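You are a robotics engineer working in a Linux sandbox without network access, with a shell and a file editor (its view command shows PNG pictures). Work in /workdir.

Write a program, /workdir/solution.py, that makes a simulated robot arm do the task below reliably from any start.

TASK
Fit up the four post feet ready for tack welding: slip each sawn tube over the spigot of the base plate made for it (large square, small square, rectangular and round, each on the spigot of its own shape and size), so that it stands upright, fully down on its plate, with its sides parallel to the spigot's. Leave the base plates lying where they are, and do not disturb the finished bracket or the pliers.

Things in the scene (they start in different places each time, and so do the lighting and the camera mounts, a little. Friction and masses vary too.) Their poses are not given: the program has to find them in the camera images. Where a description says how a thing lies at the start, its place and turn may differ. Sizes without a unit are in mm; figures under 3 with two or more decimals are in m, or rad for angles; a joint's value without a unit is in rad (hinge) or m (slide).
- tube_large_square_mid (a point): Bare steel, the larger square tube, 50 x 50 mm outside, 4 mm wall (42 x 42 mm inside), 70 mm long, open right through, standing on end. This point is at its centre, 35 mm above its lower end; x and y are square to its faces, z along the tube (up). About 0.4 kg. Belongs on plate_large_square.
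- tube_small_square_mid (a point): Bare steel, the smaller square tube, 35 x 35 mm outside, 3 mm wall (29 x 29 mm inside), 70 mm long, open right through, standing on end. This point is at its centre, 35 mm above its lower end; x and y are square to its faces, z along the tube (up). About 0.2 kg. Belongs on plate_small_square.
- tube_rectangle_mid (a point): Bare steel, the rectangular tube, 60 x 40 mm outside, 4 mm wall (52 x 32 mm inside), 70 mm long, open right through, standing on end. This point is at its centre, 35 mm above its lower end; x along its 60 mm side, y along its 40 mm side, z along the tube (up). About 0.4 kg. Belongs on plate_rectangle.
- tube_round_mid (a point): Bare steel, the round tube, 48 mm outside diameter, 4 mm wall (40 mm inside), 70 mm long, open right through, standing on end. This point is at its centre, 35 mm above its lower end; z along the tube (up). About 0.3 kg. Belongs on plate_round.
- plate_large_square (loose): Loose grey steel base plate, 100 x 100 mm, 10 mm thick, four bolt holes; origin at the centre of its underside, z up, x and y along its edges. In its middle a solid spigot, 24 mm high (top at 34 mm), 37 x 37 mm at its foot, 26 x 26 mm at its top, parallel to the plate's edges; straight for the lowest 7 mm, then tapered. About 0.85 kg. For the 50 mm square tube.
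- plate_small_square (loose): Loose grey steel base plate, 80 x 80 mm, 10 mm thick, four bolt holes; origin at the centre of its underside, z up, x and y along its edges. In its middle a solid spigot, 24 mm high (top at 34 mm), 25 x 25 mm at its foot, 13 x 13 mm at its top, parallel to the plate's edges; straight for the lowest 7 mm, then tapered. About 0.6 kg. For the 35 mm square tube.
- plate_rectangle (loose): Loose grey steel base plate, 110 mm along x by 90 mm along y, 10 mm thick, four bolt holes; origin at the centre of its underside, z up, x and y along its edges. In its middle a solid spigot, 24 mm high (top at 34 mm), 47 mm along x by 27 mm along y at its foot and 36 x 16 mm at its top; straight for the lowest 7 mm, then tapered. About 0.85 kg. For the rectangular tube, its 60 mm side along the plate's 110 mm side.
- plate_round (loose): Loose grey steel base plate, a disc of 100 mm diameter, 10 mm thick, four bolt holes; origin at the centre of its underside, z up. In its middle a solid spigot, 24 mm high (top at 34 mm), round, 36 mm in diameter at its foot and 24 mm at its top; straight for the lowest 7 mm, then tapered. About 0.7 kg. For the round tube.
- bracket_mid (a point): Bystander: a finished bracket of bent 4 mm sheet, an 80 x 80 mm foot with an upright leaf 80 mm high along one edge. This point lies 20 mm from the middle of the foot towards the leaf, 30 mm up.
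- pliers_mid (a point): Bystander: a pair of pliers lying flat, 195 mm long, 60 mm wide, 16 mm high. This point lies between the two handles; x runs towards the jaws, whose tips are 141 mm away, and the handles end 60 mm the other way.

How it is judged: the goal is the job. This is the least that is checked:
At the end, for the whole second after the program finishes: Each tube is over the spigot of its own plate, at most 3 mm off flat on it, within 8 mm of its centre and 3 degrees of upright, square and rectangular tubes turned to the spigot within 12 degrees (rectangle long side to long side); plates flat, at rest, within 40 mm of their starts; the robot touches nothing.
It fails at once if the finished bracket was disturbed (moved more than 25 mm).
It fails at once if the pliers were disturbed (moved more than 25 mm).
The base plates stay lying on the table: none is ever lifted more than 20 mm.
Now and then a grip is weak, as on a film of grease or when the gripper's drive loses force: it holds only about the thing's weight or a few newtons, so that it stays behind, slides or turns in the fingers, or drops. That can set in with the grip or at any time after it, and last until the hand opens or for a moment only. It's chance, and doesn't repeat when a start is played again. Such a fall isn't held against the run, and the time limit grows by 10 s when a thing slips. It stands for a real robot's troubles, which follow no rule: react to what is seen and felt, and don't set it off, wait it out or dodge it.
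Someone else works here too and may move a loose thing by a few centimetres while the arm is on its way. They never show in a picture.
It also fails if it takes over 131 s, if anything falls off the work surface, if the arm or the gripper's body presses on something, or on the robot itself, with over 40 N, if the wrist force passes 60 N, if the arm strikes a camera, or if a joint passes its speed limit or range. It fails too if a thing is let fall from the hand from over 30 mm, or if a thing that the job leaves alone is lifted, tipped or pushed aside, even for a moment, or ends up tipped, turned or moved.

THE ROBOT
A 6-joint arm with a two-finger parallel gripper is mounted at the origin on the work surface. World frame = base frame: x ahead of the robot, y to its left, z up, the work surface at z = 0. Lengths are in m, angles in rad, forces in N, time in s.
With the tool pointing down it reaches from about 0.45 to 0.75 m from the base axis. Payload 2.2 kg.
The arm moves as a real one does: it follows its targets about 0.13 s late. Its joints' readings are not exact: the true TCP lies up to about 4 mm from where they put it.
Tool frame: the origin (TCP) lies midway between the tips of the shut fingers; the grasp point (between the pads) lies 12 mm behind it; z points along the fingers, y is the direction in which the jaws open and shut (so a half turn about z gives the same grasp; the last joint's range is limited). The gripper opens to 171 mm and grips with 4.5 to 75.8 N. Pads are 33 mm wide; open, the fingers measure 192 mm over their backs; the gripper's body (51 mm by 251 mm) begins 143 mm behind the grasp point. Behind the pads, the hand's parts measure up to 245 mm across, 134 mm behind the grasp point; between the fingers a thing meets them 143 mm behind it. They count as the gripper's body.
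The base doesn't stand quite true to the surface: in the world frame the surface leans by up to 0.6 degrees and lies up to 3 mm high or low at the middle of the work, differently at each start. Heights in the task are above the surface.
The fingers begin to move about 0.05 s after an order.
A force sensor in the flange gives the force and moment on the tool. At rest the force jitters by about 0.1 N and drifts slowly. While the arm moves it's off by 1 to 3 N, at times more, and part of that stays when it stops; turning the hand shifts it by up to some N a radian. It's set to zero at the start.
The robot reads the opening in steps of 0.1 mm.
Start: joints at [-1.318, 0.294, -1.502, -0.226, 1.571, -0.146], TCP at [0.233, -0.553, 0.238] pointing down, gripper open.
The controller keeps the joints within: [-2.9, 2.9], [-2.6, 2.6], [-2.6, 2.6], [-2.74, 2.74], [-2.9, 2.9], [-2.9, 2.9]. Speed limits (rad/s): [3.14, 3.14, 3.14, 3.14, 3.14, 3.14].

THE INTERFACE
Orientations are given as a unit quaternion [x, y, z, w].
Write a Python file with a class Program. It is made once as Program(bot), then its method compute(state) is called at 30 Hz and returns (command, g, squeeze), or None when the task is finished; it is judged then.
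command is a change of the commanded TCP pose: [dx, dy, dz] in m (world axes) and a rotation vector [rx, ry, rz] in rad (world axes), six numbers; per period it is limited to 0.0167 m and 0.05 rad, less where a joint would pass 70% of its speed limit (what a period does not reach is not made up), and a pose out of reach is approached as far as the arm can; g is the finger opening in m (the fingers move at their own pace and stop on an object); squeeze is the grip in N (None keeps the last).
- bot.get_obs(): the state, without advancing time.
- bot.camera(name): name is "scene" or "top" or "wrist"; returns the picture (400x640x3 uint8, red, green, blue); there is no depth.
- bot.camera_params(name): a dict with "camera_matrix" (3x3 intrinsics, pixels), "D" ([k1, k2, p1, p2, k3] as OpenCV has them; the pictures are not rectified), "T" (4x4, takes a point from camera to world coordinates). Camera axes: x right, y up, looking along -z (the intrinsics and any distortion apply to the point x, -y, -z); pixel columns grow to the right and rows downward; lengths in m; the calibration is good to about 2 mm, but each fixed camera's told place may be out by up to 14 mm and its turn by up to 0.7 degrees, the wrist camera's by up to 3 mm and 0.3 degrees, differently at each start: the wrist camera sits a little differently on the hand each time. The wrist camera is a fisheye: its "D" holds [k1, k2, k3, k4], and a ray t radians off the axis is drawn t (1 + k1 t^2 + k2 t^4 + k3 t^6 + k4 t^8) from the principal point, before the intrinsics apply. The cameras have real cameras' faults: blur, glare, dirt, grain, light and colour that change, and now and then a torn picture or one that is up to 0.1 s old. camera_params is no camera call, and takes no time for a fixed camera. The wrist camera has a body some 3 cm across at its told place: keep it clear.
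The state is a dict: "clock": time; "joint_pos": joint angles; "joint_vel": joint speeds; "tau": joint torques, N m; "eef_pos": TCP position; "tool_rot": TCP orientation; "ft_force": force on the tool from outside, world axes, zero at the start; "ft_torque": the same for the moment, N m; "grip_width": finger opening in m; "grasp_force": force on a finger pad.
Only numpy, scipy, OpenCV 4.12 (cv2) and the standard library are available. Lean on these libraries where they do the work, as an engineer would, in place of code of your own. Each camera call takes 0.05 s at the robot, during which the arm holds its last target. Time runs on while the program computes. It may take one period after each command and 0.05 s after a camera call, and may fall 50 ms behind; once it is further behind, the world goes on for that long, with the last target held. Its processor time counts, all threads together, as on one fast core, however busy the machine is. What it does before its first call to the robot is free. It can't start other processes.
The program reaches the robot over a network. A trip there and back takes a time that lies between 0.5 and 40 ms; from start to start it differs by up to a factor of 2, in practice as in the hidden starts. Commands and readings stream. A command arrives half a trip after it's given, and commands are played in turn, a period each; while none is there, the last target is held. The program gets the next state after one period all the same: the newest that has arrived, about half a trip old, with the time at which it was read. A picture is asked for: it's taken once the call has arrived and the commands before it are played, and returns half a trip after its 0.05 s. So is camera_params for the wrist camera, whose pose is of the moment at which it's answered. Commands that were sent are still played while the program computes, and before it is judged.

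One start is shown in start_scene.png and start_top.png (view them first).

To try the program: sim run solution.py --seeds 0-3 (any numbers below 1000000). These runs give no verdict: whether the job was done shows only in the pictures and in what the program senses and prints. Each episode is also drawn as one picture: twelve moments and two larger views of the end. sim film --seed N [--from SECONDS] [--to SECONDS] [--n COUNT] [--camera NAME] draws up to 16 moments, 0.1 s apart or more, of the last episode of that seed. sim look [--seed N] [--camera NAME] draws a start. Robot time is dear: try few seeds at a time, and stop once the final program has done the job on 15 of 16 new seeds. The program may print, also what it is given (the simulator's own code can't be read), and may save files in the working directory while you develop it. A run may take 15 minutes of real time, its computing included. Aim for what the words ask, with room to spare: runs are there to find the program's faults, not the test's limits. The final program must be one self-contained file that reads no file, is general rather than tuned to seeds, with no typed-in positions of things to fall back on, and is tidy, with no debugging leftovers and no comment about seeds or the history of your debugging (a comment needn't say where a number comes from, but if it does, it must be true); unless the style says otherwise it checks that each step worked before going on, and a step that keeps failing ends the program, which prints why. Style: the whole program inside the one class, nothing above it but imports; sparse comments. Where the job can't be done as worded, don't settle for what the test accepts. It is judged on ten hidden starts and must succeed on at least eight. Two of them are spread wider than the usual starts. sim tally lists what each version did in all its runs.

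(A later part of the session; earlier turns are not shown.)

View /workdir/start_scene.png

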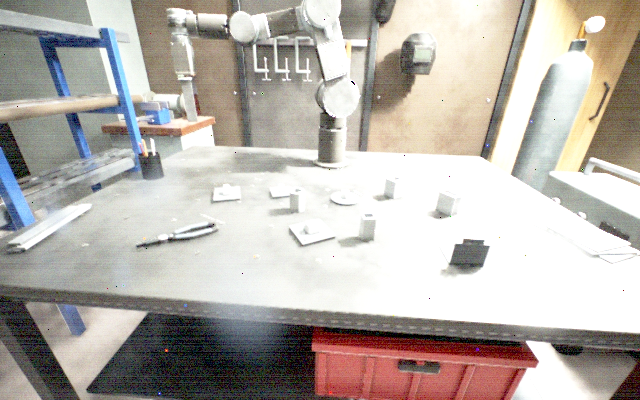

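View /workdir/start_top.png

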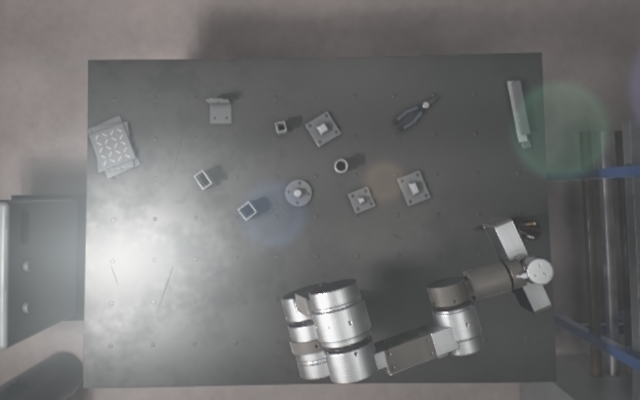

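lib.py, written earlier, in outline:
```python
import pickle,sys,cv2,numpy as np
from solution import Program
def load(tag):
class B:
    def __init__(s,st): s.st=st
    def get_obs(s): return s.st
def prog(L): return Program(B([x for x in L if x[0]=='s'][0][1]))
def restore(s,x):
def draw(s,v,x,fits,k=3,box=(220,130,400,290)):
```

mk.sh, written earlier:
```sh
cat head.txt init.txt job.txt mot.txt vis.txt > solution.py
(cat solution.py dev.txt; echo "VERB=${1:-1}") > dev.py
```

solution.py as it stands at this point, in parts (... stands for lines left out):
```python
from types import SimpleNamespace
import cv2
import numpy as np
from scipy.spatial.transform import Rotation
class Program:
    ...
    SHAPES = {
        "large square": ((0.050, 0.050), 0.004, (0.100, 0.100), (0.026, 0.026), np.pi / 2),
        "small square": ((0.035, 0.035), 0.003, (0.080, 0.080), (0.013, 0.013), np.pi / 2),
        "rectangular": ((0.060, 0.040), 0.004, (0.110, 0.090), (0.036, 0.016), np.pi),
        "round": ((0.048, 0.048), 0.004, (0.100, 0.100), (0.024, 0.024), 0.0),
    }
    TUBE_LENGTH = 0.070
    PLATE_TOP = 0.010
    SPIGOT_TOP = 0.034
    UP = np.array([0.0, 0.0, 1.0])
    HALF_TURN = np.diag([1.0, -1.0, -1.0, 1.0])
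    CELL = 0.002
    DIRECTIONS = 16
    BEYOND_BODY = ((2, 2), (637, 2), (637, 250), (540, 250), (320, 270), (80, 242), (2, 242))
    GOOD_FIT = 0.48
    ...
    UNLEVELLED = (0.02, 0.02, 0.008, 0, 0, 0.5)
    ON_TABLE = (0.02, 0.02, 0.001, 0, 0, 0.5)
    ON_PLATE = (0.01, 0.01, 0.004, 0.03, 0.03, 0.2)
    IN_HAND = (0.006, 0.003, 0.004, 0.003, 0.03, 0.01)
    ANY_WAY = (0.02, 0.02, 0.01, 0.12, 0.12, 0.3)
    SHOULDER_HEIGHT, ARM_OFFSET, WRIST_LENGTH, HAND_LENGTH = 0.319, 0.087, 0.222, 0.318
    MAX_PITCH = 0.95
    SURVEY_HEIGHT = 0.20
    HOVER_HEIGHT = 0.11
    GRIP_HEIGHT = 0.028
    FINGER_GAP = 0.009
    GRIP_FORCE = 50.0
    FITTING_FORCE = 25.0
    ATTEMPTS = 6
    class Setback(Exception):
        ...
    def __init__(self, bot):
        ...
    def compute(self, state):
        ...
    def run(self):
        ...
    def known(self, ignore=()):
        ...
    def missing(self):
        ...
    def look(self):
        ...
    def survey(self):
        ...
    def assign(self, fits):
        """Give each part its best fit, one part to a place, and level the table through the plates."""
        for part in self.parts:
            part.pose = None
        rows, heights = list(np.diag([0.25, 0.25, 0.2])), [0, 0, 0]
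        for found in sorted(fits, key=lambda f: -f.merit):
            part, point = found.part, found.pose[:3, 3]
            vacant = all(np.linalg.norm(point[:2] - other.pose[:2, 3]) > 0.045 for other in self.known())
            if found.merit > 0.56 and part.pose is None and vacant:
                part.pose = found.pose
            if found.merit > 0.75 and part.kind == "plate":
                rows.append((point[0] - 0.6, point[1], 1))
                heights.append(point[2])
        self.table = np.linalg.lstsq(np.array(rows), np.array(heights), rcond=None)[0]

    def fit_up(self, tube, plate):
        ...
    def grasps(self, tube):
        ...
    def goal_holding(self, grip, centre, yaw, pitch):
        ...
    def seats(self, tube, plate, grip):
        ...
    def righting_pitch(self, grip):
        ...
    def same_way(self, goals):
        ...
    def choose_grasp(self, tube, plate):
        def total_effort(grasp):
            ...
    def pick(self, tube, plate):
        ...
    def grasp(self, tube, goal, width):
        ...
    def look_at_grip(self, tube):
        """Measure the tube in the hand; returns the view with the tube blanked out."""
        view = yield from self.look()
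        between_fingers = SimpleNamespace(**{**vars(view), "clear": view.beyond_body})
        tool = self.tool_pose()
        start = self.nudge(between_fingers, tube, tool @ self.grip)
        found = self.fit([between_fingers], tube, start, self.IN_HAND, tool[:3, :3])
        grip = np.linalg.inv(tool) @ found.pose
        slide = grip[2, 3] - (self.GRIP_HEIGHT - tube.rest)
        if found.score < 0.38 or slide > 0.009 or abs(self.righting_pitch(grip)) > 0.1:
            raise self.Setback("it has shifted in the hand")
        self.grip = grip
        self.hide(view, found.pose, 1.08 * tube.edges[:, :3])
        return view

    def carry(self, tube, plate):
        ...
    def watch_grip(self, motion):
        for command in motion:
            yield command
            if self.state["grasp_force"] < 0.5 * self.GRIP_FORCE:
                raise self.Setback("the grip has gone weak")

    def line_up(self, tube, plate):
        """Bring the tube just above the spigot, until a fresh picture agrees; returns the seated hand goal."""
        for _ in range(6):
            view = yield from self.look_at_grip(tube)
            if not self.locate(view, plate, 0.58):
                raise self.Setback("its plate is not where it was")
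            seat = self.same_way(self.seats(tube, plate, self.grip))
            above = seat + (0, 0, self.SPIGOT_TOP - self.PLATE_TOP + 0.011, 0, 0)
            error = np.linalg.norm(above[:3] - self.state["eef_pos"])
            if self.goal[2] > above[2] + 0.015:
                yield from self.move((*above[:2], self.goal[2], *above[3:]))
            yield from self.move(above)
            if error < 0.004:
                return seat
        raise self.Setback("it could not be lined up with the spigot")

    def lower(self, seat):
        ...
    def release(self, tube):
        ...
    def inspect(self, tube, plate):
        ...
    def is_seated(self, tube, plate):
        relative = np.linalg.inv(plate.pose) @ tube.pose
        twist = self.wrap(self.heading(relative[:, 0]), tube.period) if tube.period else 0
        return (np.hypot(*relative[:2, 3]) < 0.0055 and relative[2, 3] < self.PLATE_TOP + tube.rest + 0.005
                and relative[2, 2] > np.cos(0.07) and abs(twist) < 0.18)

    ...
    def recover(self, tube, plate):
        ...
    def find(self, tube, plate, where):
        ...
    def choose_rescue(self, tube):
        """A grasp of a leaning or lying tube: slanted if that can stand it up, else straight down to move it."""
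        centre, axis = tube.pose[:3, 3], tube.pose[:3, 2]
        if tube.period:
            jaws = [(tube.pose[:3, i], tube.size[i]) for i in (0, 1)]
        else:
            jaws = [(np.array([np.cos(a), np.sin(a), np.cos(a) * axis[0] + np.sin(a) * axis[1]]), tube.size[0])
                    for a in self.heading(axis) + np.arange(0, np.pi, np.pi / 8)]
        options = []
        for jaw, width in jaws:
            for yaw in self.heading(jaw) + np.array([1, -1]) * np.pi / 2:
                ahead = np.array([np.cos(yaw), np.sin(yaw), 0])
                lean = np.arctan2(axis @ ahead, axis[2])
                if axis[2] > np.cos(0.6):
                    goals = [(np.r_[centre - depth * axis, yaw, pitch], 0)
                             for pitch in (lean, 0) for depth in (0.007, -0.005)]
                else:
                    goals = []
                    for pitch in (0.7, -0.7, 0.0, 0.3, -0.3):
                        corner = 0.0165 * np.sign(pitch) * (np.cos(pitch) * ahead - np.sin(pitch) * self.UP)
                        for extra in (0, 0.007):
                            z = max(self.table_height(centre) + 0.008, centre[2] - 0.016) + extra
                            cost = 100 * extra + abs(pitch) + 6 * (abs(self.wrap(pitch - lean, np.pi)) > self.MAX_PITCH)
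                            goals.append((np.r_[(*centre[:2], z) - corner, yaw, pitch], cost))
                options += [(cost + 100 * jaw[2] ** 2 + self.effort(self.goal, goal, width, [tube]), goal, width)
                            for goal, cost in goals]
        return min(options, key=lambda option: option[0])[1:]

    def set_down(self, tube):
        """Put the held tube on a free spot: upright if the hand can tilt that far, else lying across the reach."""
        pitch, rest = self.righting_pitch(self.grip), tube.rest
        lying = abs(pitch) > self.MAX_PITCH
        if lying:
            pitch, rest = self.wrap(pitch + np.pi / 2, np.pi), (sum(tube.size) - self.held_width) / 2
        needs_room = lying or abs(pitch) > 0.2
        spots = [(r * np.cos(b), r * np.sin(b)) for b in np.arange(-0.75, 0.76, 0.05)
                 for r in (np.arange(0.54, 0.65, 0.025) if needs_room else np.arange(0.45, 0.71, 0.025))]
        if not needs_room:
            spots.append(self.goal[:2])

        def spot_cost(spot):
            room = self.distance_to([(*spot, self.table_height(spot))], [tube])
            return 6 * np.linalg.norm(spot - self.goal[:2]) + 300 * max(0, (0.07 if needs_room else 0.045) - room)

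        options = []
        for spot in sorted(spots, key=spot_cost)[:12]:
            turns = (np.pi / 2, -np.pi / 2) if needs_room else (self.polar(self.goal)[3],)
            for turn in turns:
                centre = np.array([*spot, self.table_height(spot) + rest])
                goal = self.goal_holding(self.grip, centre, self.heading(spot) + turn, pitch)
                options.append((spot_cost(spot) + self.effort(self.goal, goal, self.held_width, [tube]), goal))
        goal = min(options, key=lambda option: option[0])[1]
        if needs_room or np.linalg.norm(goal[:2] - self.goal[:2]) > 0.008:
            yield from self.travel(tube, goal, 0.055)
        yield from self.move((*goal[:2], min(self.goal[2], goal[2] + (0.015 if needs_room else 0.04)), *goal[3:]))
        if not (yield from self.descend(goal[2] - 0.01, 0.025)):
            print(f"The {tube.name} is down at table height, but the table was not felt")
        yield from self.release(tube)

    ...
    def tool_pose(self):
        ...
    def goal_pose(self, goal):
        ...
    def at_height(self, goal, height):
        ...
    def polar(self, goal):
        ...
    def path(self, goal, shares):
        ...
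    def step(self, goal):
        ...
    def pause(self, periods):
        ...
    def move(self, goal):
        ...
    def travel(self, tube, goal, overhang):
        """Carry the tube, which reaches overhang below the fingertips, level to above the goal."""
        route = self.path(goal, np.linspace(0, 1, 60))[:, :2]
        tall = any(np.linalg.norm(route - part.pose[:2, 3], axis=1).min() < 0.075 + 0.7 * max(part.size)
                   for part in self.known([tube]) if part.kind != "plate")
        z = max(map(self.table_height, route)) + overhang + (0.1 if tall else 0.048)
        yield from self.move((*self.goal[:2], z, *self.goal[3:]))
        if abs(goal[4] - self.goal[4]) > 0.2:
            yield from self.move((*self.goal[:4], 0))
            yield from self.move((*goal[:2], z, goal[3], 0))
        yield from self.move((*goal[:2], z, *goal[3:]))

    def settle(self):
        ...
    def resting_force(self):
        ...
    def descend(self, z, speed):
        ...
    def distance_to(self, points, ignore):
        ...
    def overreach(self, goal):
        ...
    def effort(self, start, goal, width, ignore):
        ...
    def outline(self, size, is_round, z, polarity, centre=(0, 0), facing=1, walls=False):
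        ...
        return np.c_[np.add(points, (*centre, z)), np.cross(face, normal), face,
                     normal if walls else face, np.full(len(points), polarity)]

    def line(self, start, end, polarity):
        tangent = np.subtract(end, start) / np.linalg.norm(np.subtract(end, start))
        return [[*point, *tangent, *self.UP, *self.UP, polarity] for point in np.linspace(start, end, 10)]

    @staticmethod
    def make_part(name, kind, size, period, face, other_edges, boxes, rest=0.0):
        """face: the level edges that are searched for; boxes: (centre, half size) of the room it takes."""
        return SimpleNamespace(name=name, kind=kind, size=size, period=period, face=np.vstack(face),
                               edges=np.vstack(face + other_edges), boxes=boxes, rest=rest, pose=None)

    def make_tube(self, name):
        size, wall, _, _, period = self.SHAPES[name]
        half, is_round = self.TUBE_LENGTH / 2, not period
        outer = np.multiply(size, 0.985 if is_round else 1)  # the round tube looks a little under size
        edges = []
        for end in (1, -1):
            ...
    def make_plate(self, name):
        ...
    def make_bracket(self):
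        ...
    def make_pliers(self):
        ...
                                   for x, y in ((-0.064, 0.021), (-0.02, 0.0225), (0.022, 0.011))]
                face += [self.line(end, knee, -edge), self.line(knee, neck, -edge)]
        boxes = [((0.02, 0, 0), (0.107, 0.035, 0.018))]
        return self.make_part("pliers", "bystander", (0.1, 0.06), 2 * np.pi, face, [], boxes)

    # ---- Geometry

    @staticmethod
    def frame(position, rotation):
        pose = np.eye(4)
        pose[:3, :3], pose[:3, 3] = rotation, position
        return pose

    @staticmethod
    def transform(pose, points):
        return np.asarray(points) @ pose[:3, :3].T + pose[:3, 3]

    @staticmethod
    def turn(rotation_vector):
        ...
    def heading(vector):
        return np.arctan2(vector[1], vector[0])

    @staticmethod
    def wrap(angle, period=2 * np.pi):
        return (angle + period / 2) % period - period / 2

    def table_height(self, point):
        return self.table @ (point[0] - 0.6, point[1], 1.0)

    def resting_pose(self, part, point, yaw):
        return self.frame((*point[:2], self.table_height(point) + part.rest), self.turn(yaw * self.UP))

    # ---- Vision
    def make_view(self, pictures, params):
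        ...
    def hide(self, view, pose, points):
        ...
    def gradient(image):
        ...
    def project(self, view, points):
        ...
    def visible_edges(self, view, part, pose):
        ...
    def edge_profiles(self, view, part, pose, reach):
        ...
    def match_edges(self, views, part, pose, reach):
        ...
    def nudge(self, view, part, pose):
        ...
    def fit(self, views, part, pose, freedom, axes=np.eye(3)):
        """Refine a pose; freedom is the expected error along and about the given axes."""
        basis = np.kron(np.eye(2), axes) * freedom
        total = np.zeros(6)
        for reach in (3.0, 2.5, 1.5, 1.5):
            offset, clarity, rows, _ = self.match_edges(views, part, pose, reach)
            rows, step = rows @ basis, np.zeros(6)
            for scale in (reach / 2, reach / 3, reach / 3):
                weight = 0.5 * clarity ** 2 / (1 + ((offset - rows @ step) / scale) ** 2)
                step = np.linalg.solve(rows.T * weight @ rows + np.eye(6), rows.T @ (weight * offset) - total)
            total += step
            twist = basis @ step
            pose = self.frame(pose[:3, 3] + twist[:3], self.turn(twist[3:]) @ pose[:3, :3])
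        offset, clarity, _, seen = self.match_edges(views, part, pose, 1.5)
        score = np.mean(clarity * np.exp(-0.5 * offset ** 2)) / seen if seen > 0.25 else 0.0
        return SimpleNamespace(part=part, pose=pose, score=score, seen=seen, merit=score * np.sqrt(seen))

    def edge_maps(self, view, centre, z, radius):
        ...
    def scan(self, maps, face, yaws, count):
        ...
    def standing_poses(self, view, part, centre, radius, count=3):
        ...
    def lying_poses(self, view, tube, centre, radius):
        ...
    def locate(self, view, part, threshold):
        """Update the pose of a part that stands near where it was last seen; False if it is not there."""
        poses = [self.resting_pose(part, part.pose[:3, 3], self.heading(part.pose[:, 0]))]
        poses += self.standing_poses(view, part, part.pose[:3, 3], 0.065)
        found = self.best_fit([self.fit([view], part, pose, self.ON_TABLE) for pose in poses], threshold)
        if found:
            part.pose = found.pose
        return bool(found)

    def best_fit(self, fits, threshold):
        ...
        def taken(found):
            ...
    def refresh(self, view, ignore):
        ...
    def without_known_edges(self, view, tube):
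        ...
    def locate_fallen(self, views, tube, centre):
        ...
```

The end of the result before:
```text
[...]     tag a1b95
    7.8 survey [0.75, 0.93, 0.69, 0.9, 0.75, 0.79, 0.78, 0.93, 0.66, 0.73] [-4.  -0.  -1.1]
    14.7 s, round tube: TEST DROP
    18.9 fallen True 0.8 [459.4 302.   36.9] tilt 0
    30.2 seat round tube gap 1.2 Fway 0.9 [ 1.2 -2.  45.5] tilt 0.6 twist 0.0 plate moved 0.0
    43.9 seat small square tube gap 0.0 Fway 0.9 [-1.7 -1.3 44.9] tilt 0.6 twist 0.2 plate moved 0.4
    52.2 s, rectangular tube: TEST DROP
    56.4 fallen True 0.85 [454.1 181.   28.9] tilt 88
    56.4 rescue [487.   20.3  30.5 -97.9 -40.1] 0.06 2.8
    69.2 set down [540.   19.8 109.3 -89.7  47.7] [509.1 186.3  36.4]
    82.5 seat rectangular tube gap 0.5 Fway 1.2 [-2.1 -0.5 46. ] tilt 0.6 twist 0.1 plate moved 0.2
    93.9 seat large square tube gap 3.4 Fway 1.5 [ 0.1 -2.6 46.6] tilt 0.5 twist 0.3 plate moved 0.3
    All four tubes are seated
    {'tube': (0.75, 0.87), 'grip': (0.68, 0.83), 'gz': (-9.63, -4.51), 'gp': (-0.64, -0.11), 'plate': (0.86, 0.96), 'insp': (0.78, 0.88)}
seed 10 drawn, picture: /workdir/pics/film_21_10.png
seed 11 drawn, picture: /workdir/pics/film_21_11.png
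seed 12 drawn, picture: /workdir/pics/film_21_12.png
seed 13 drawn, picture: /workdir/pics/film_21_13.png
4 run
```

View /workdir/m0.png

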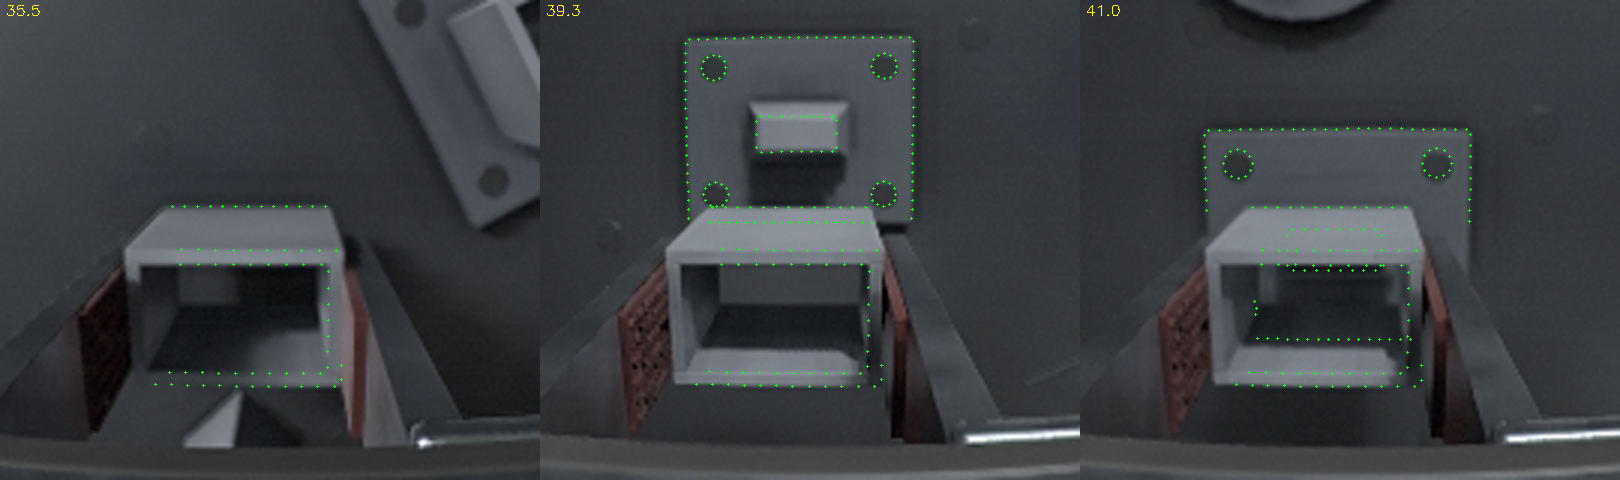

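```bash
cd /workdir; sim film --seed 12 --from 21 --to 35 --n 12 --camera scene; python3 - <<'E'
from lib import *
for t in '6c1e0 b5aca 1bdab 924da 74eb8 0866c 3e18b a1b95'.split():
    L=load(t);s=prog(L);P=[x for x in L if x[0]=='v'][5][5]
    for n in ('bracket','pliers'):
        F=[x for x in L if x[0]=='f' and x[5]==s.UNLEVELLED and x[1]==n and all(np.linalg.norm(x[2][:2,3]-P[k][:2,3])>.045 for k in P if k!=n)]
        F.sort(key=lambda x:-x[3]*x[4]**.5)
        print(t,n,*[f"{x[3]*x[4]**.5:.2f} {x[2][:2,3]*1e3} {np.degrees(s.heading(x[2][:,0])):.0f};" for x in F[:4]])
E
cp $(ls -t pics/* | head -1) m.png
```

View /workdir/m.png

```text
picture: /workdir/pics/part_0_12.png
6c1e0 bracket 0.62 [694.6 327.7] 1;
6c1e0 pliers 0.61 [ 758.5 -340.7] -46; 0.45 [ 717.  -294.4] 129; 0.40 [ 681.6 -308.7] 132; 0.39 [ 675.7 -294.4] 126;
b5aca bracket 0.82 [678.2 359.8] -0; 0.75 [676.7 361.6] 0;
b5aca pliers 0.65 [ 759.8 -325. ] -64; 0.50 [ 727.9 -260.3] 115; 0.48 [ 730.7 -266. ] 116; 0.35 [701.7 204.5] 23;
1bdab bracket 0.75 [700.6 362.2] -8; 0.45 [677.1 364.5] -8; 0.44 [660.  366.9] 172; 0.21 [ 558.8 -199. ] -76;
1bdab pliers 0.74 [ 712.9 -371. ] -42; 0.57 [ 659.5 -323.9] 138; 0.50 [ 654.8 -317.5] 135; 0.47 [ 666.4 -331.9] 142;
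924da bracket 0.79 [709.6 317.6] 3; 0.37 [667.8 316.2] -177;
924da pliers 0.75 [ 736.7 -363.4] -47; 0.52 [ 689.6 -310. ] 130; 0.28 [ 673.3 -345.5] 114; 0.23 [637.8 122.9] -28;
74eb8 bracket 0.81 [695.6 365.9] 0; 0.49 [684.8 364.1] 90; 0.41 [673.9 364.8] 90; 0.28 [ 734.2 -128. ] 94;
74eb8 pliers 0.78 [ 747.1 -322. ] -80; 0.51 [ 734.9 -254.7] 99; 0.51 [ 737.9 -258.8] 96; 0.34 [ 739.8 -236.1] 89;
0866c bracket 0.73 [694.2 349.1] -17; 0.47 [670.6 354.2] -17; 0.39 [653.3 359.5] 164;
0866c pliers 0.89 [ 679.3 -375.5] -45; 0.86 [ 680.8 -377.1] -46; 0.61 [ 629.  -322.8] 133; 0.52 [ 632.9 -325.5] 131;
3e18b bracket 0.64 [702.3 353.5] -2; 0.39 [659.6 352.7] 178;
3e18b pliers 0.81 [ 724.1 -317.3] -40; 0.53 [ 669.1 -269.6] 138; 0.53 [ 670.5 -264.8] 138; 0.37 [ 679.5 -326.1] -43;
a1b95 bracket 0.66 [741.7 331.7] 40;
a1b95 pliers 0.73 [ 741.  -343.5] -51; 0.54 [ 696.2 -287.3] 128; 0.28 [387.7 166.3] 10; 0.27 [ 678.1 -327.1] 115;
```

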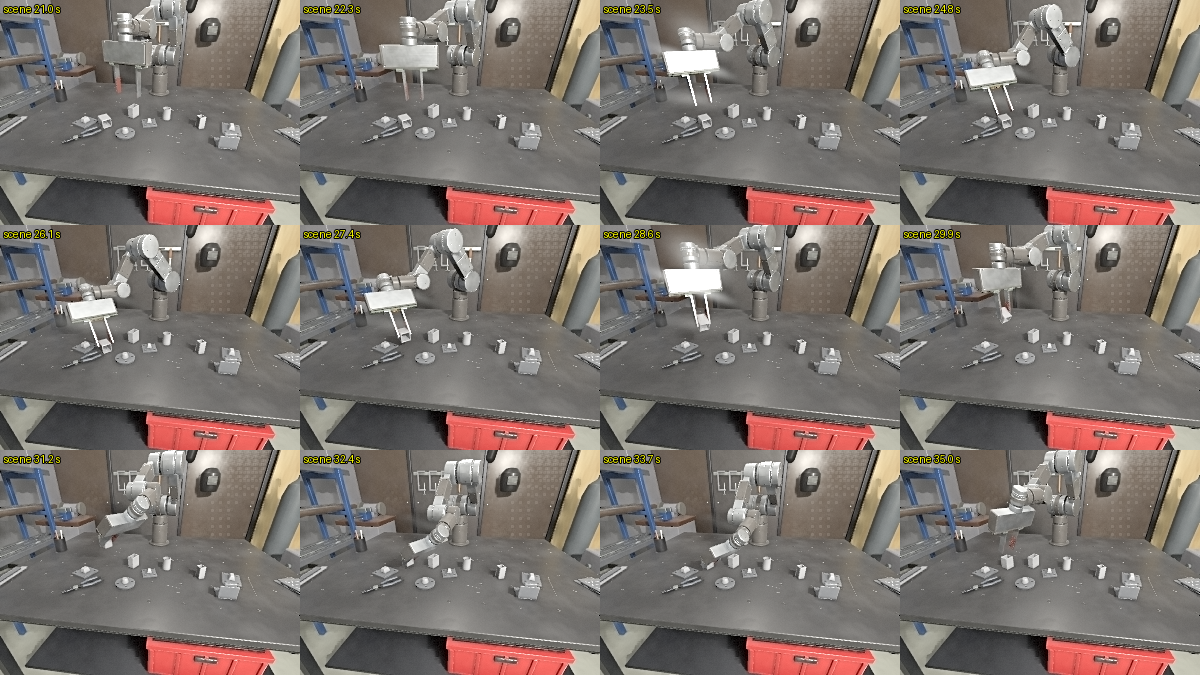

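```bash
cd /workdir; python3 - <<'E'
def rep(f,*P):
    s=open(f).read()
    for a,b in zip(P[::2],P[1::2]):
        assert s.count(a)==1,a
        s=s.replace(a,b)
    open(f,'w').write(s)
rep('job.txt',
'0.5 * self.GRIP_FORCE','0.8 * self.GRIP_FORCE',
'''        start = self.nudge(between_fingers, tube, tool @ self.grip)
        found = self.fit([between_fingers], tube, start, self.IN_HAND, tool[:3, :3])
''','''        fits = []
        for slide, swing in ((0, 0), (0.01, 0), (0.02, 0), (0.03, 0), (0, 0.15), (0, -0.15)):
            start = tool @ self.frame((0, 0, slide), self.turn((0, swing, 0))) @ self.grip
            start = self.nudge(between_fingers, tube, start)
            fits.append(self.fit([between_fingers], tube, start, self.IN_HAND, tool[:3, :3]))
        found = max(fits, key=lambda f: f.score + 0.05 * (f is fits[0]))
''',
'slide > 0.009','slide > 0.007',
'self.PLATE_TOP + 0.011, 0, 0)','self.PLATE_TOP + 0.013, 0, 0)',
'self.goal[2] > above[2] + 0.015','self.goal[2] > above[2] + 0.02',
'tube.rest + 0.005','tube.rest + 0.008',
'''            if found.merit > 0.56 and part.pose''','''            if found.merit > (0.45 if part.kind == "bystander" else 0.56) and part.pose''',
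'''            if found.merit > 0.75 and part.kind == "plate":
                rows.append((point[0] - 0.6, point[1], 1))
                heights.append(point[2])
''','''            if found.merit > 0.75 and part.kind == "plate":
                weight = 1.5 / (1 + np.sum((point - found.eye)[:2] ** 2) / 0.2 ** 2)
                rows.append(weight * self.table_terms(point))
                heights.append(weight * point[2])
''',
'''        if not (yield from self.descend(goal[2] - 0.01, 0.025)):
            print(f"The {tube.name} is down at table height, but the table was not felt")
        yield from self.release(tube)
''','''        # A weakly held tube slides up the pads unfelt, so go past the height at which it must be down.
        yield from self.descend(goal[2] - 0.008, 0.025)
        yield from self.release(tube)
        tube.pose[2, 3] = self.table_height(tube.pose[:, 3]) + rest
''',
'''            jaws = [(tube.pose[:3, i], tube.size[i]) for i in (0, 1)]
        else:
            jaws = [(np.array([np.cos(a), np.sin(a), np.cos(a) * axis[0] + np.sin(a) * axis[1]]), tube.size[0])
                    for a in self.heading(axis) + np.arange(0, np.pi, np.pi / 8)]
        options = []
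        for jaw, width in jaws:
            for yaw in self.heading(jaw) + np.array([1, -1]) * np.pi / 2:
''','''            sides = [(self.heading(tube.pose[:, i]), tube.pose[2, i], tube.size[i]) for i in (0, 1)]
        else:
            sides = [(self.heading(axis) + angle, np.hypot(*axis[:2]) * np.cos(angle), tube.size[0])
                     for angle in np.arange(0, np.pi, np.pi / 8)]
        options = []
        for across, skew, width in sides:
            for yaw in (across + np.pi / 2, across - np.pi / 2):
''','jaw[2] ** 2','skew ** 2')
rep('vis.txt','''    def table_height(self, point):
        return self.table @ (point[0] - 0.6, point[1], 1.0)''','''    @staticmethod
    def table_terms(point):
        return np.array([point[0] - 0.55, point[1], 1.0])

    def table_height(self, point):
        return self.table @ self.table_terms(point)''',
'merit=score * np.sqrt(seen))','merit=score * np.sqrt(seen), eye=views[0].eye)',
'part.pose[:3, 3], 0.065)','part.pose[:3, 3], 0.075)')
rep('mot.txt','''        z = max(map(self.table_height, route)) + overhang + (0.1 if tall else 0.048)''','''        unseen = len(self.known()) < len(self.parts)
        z = max(map(self.table_height, route)) + overhang + (0.102 if tall or unseen else 0.052)''')
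E
cat > fault.txt <<'E'
Dev=Program
class Program(Dev):
    n=0;m=0;g=0;first=True
    def carry(s,tube,plate):
        s.n+=1; rng=np.random.default_rng(int(s.tag,16)+s.n)
        if s.n in (1,2):
            a=rng.uniform(0,7); plate.pose=plate.pose@s.frame((.04*np.cos(a),.04*np.sin(a),0),s.turn((0,0,.3))); s.say('TEST plate belief off')
            s.refresh=lambda *a:None
        for c in super().carry(tube,plate):
            yield c
            if 'round' in tube.name and s.first and np.linalg.norm(s.state['eef_pos'][:2]-plate.pose[:2,3])<.09 and np.linalg.norm(s.stride[:2])>.001:
                s.first=False; s.opening=s.held_width+.02; s.held_width=s.grip=None; s.force=True
                raise s.Setback('TEST DROP')
    force=False
    def choose_rescue(s,tube):
        if s.force: s.MAX_PITCH=0
        r=super().choose_rescue(tube); s.force=False; s.MAX_PITCH=Base.MAX_PITCH; return r
    def lower(s,seat):
        s.m+=1; a=np.random.default_rng(int(s.tag,16)+s.m).uniform(0,7); d={1:.005,2:.012}.get(s.m)
        if d and (s.m==1 or int(s.tag,16)%2):
            s.say('TEST offset',d); yield from s.move(s.goal+(d*np.cos(a),d*np.sin(a),0,0,0))
        yield from super().lower(seat)
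    def grasp(s,tube,goal,width):
        s.g+=1
        if s.g==1 and not int(s.tag,16)%2:
            s.say('TEST rim'); goal=goal+np.r_[.025*s.goal_pose(goal)[:3,1],0,0]
        yield from super().grasp(tube,goal,width)
E
echo 'cat dev.py fault.txt > fault.py' >> mk.sh; sh mk.sh 0; sim run fault.py --seeds 14-17
```

```text
seed 14: ran (105.28 s, 2.23 s of it while the program computed)
  peaks (forces smoothed over 0.04 s; joint_speed as a share of its limit): {'wrist_N': 16.59, 'joint_speed': 0.68}
  printed:
    tag a5d8c
    8.0 survey [0.78, 0.9, 0.7, 0.9, 0.82, 0.91, 0.78, 0.78, 0.67, 0.79] [ 1.2 -4.9 -1.7]
    10.0 TEST rim
    11.6 s, small square tube: a finger met something on the way down
    15.7 fallen True 0.79 [440.6 515.   32.7] tilt 0
    20.0 TEST plate belief off
    24.7 locate small square plate 0.91 0.51 th 0.58 moved 40 [425.6  -3.3  -1.7]
    26.9 TEST offset 0.005
    30.1 seat small square tube gap 1.3 Fway 1.5 [ 0.6 -0.3 46.1] tilt 0.2 twist 0.3 plate moved 4.7
    34.3 TEST plate belief off
    39.1 locate large square plate 0.91 0.48 th 0.58 moved 38 [ 556.1 -423.4    0.5]
    44.5 seat large square tube gap -0.4 Fway 1.0 [-0.2 -1.4 45.2] tilt 0.3 twist 0.2 plate moved 0.4
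    57.4 seat rectangular tube gap 0.8 Fway 0.7 [-2.2 -1.  45.6] tilt 0.2 twist 0.1 plate moved 0.2
    65.2 s, round tube: TEST DROP
    69.0 fallen True 0.86 [448.9 203.7  21.8] tilt 89
    69.0 rescue [508.7  24.3  10.7  -2.2 -17.2] 0.048 0.2
    79.6 set down [539.9  12.7 107.7 -88.4 -16.4] [524.4 132.8  21.6]
    79.6 rescue [541.1  12.9  16.3 -88.6 -40.1] 0.048 0.5
    90.2 set down [540.3  12.  107.8 -90.5  49.9] [531.4 107.7  32.8]
    103.7 seat round tube gap -0.7 Fway 1.4 [ 1.4  1.  44.7] tilt 0.0 twist -0.0 plate moved 0.5
    All four tubes are seated
    {'tube': (0.79, 0.87), 'grip': (0.46, 0.79), 'gz': (-9.15, -5.35), 'gp': (-0.45, 0.46), 'plate': (0.86, 0.92), 'insp': (0.74, 0.86)}
seed 15: ran (115.51 s, 2.66 s of it while the program computed)
  peaks (forces smoothed over 0.04 s; joint_speed as a share of its limit): {'wrist_N': 14.05, 'joint_speed': 0.45}
  printed:
    tag 561ff
    7.9 survey [0.69, 0.87, 0.64, 0.91, 0.78, 0.9, 0.93, 0.91, 0.46, 0.87] [-6.6  5.3 -4. ]
    12.8 TEST plate belief off
    16.0 locate large square plate 0.89 0.67 th 0.58 moved 39 [445.4 149.2  -2.6]
    17.9 TEST offset 0.005
    21.2 seat large square tube gap 0.1 Fway 2.2 [ 0.4 -2.6 45.4] tilt 0.4 twist 0.3 plate moved 3.5
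    25.8 TEST plate belief off
    28.1 s, round tube: TEST DROP
    32.1 fallen True 0.74 [523.2 112.9  24.1] tilt 89
    32.1 locate round plate 0.92 1.00 th 0.65 moved 41 [665.5 118.5  -4.3]
    32.1 rescue [535.2  12.2  15.1  81.4   0. ] 0.048 4.4
    41.9 set down [540.3   2.9 106.2  90.    0.8] [542.3  26.8  20.2]
    41.9 rescue [543.1   4.2  14.8  88.7 -40.1] 0.048 0.5
    52.6 set down [540.4   2.4 106.2  90.5  49.8] [541.5  26.3  31.2]
    60.9 TEST offset 0.012
    67.4 s, round tube: it does not go down over the spigot
    72.2 set down [627.8  17.1 106.6  79.6   0. ] [598.9 184.7  31.6]
    76.3 fallen True 0.85 [600.7 189.5  34.4] tilt 1
    87.3 seat round tube gap 3.5 Fway 0.8 [ 1.6 -1.9 47.3] tilt 0.4 twist -0.0 plate moved 0.6
    100.1 seat rectangular tube gap -0.2 Fway 0.9 [-1.   0.8 45.8] tilt 0.3 twist 0.1 plate moved 0.4
    114.0 seat small square tube gap 1.1 Fway 1.0 [ 0.9 -0.8 46.5] tilt 0.4 twist -0.1 plate moved 0.3
    All four tubes are seated
    {'tube': (0.73, 0.86), 'grip': (0.48, 0.74), 'gz': (-9.49, -5.86), 'gp': (-0.98, 0.37), 'plate': (0.83, 0.93), 'insp': (0.8, 0.87)}
seed 16: ran (120.17 s, 2.34 s of it while the program computed)
  peaks (forces smoothed over 0.04 s; joint_speed as a share of its limit): {'wrist_N': 14.52, 'joint_speed': 0.51}; upsets: ['tube_large_square was moved 20 mm at 5.5 s']
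  printed:
    tag 7e351
    7.7 survey [0.88, 0.82, 0.72, 0.85, 0.74, 0.89, 0.92, 0.9, 0.0, 0.9] [-6.6 -0.   1.6]
    12.1 TEST plate belief off
    15.2 locate large square plate 0.90 0.95 th 0.58 moved 39 [444.2 -76.3   2.4]
    17.3 TEST offset 0.005
    20.6 seat large square tube gap -0.1 Fway 2.1 [ 3.   1.6 45. ] tilt 0.1 twist 0.1 plate moved 3.7
    24.7 TEST plate belief off
    27.2 s, round tube: TEST DROP
    30.6 fallen True 0.8 [ 504.5 -328.7   26.4] tilt 90
    30.6 locate round plate 0.89 1.00 th 0.65 moved 43 [ 484.8 -444.     1.9]
    30.6 rescue [602.1 -33.1  10.4 -69.8   0. ] 0.048 1.4
    40.2 set down [565.3 -25.8 111.8 -90.    0.4] [ 511.1 -247.7   25.8]
    40.2 rescue [568.2 -27.1  20.5 -88.7 -40.1] 0.048 0.5
    51.0 set down [565.5 -25.3 111.8 -90.5  50. ] [ 511.7 -246.7   36.8]
    60.2 TEST offset 0.012
    66.8 s, round tube: it does not go down over the spigot
    72.0 set down [698.9 -34.3 111.4 -74.8  -0.1] [ 579.1 -396.3   36.4]
    76.0 fallen True 0.9 [ 577.9 -395.    39. ] tilt 0
    88.1 seat round tube gap 0.7 Fway 0.8 [ 1.1 -1.5 45.9] tilt 0.1 twist -0.0 plate moved 0.4
    103.3 seat small square tube gap 0.6 Fway 0.9 [ 1.4 -0.5 45.9] tilt 0.2 twist -0.4 plate moved 0.4
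    118.6 seat rectangular tube gap 0.2 Fway 1.8 [ 0.7 -1.6 44.9] tilt 0.2 twist -0.0 plate moved 0.6
    All four tubes are seated
    {'tube': (0.77, 0.97), 'grip': (0.59, 0.89), 'gz': (-8.58, -5.05), 'gp': (-0.65, 0.04), 'plate': (0.87, 0.95), 'insp': (0.83, 0.91)}
seed 17: ran (119.8 s, 3.12 s of it while the program computed)
  peaks (forces smoothed over 0.04 s; joint_speed as a share of its limit): {'wrist_N': 18.25, 'joint_speed': 0.56}
  printed:
    tag c4fec
    8.0 survey [0.87, 0.91, 0.73, 0.89, 0.83, 0.9, 0.9, 0.88, 0.77, 0.88] [1.6 4.9 0.9]
    10.6 TEST rim
    12.1 s, rectangular tube: a finger met something on the way down
    16.3 fallen True 0.86 [425.7  -4.8  37.7] tilt 1
    20.7 TEST plate belief off
    24.5 locate rectangular plate 0.91 0.89 th 0.58 moved 41 [354.  322.7   2.5]
    26.7 TEST offset 0.005
    29.9 seat rectangular tube gap 0.4 Fway 2.3 [ 1.6  0.7 46.4] tilt 0.1 twist 0.3 plate moved 2.2
    34.4 TEST plate belief off
    37.8 locate large square plate 0.94 0.42 th 0.58 moved 38 [488.  439.4   3.2]
    42.4 seat large square tube gap 0.2 Fway 1.2 [ 1.5  1.  46.4] tilt 0.2 twist -0.3 plate moved 0.3
    55.8 seat small square tube gap -0.3 Fway 0.9 [ 0.  -1.5 44. ] tilt 0.3 twist -0.5 plate moved 0.4
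    62.3 s, round tube: TEST DROP
    66.4 fallen True 0.84 [ 493.5 -282.7   22.4] tilt 89
    66.4 rescue [568.7 -29.8   7.4 -43.9   0. ] 0.048 0.8
    75.2 set down [565.1 -25.9 109.6 -89.9  -1. ] [ 511.  -247.4   23.6]
    75.2 rescue [567.9 -27.1  18.2 -88.7 -40.1] 0.048 0.5
    85.8 set down [565.5 -25.3 109.6 -90.5  49.9] [ 511.  -246.6   34.6]
    90.4 s, round tube: the grip has gone weak
    92.5 set down [567.5 -25.7 109.6 -90.6  -0.1] [ 512.  -246.9   34.6]
    96.8 fallen True 0.87 [ 515.4 -243.1   34.9] tilt 1
    101.2 s, round tube: the grip has gone weak
    103.3 set down [570.1 -25.3 109.6   2.8   0. ] [ 515.3 -244.1   34.6]
    106.6 fallen True 0.86 [ 514.  -242.5   34.9] tilt 1
    118.2 seat round tube gap -1.9 Fway 1.0 [-0.7 -1.7 43.3] tilt 0.3 twist 0.0 plate moved 0.3
    All four tubes are seated
    {'tube': (0.82, 0.95), 'grip': (0.28, 0.8), 'gz': (-7.88, -5.74), 'gp': (-0.48, 0.22), 'plate': (0.84, 0.95), 'insp': (0.72, 0.91)}
seed 14 drawn, picture: /workdir/pics/film_25_14.png
seed 15 drawn, picture: /workdir/pics/film_25_15.png
seed 16 drawn, picture: /workdir/pics/film_25_16.png
seed 17 drawn, picture: /workdir/pics/film_25_17.png
4 run
```

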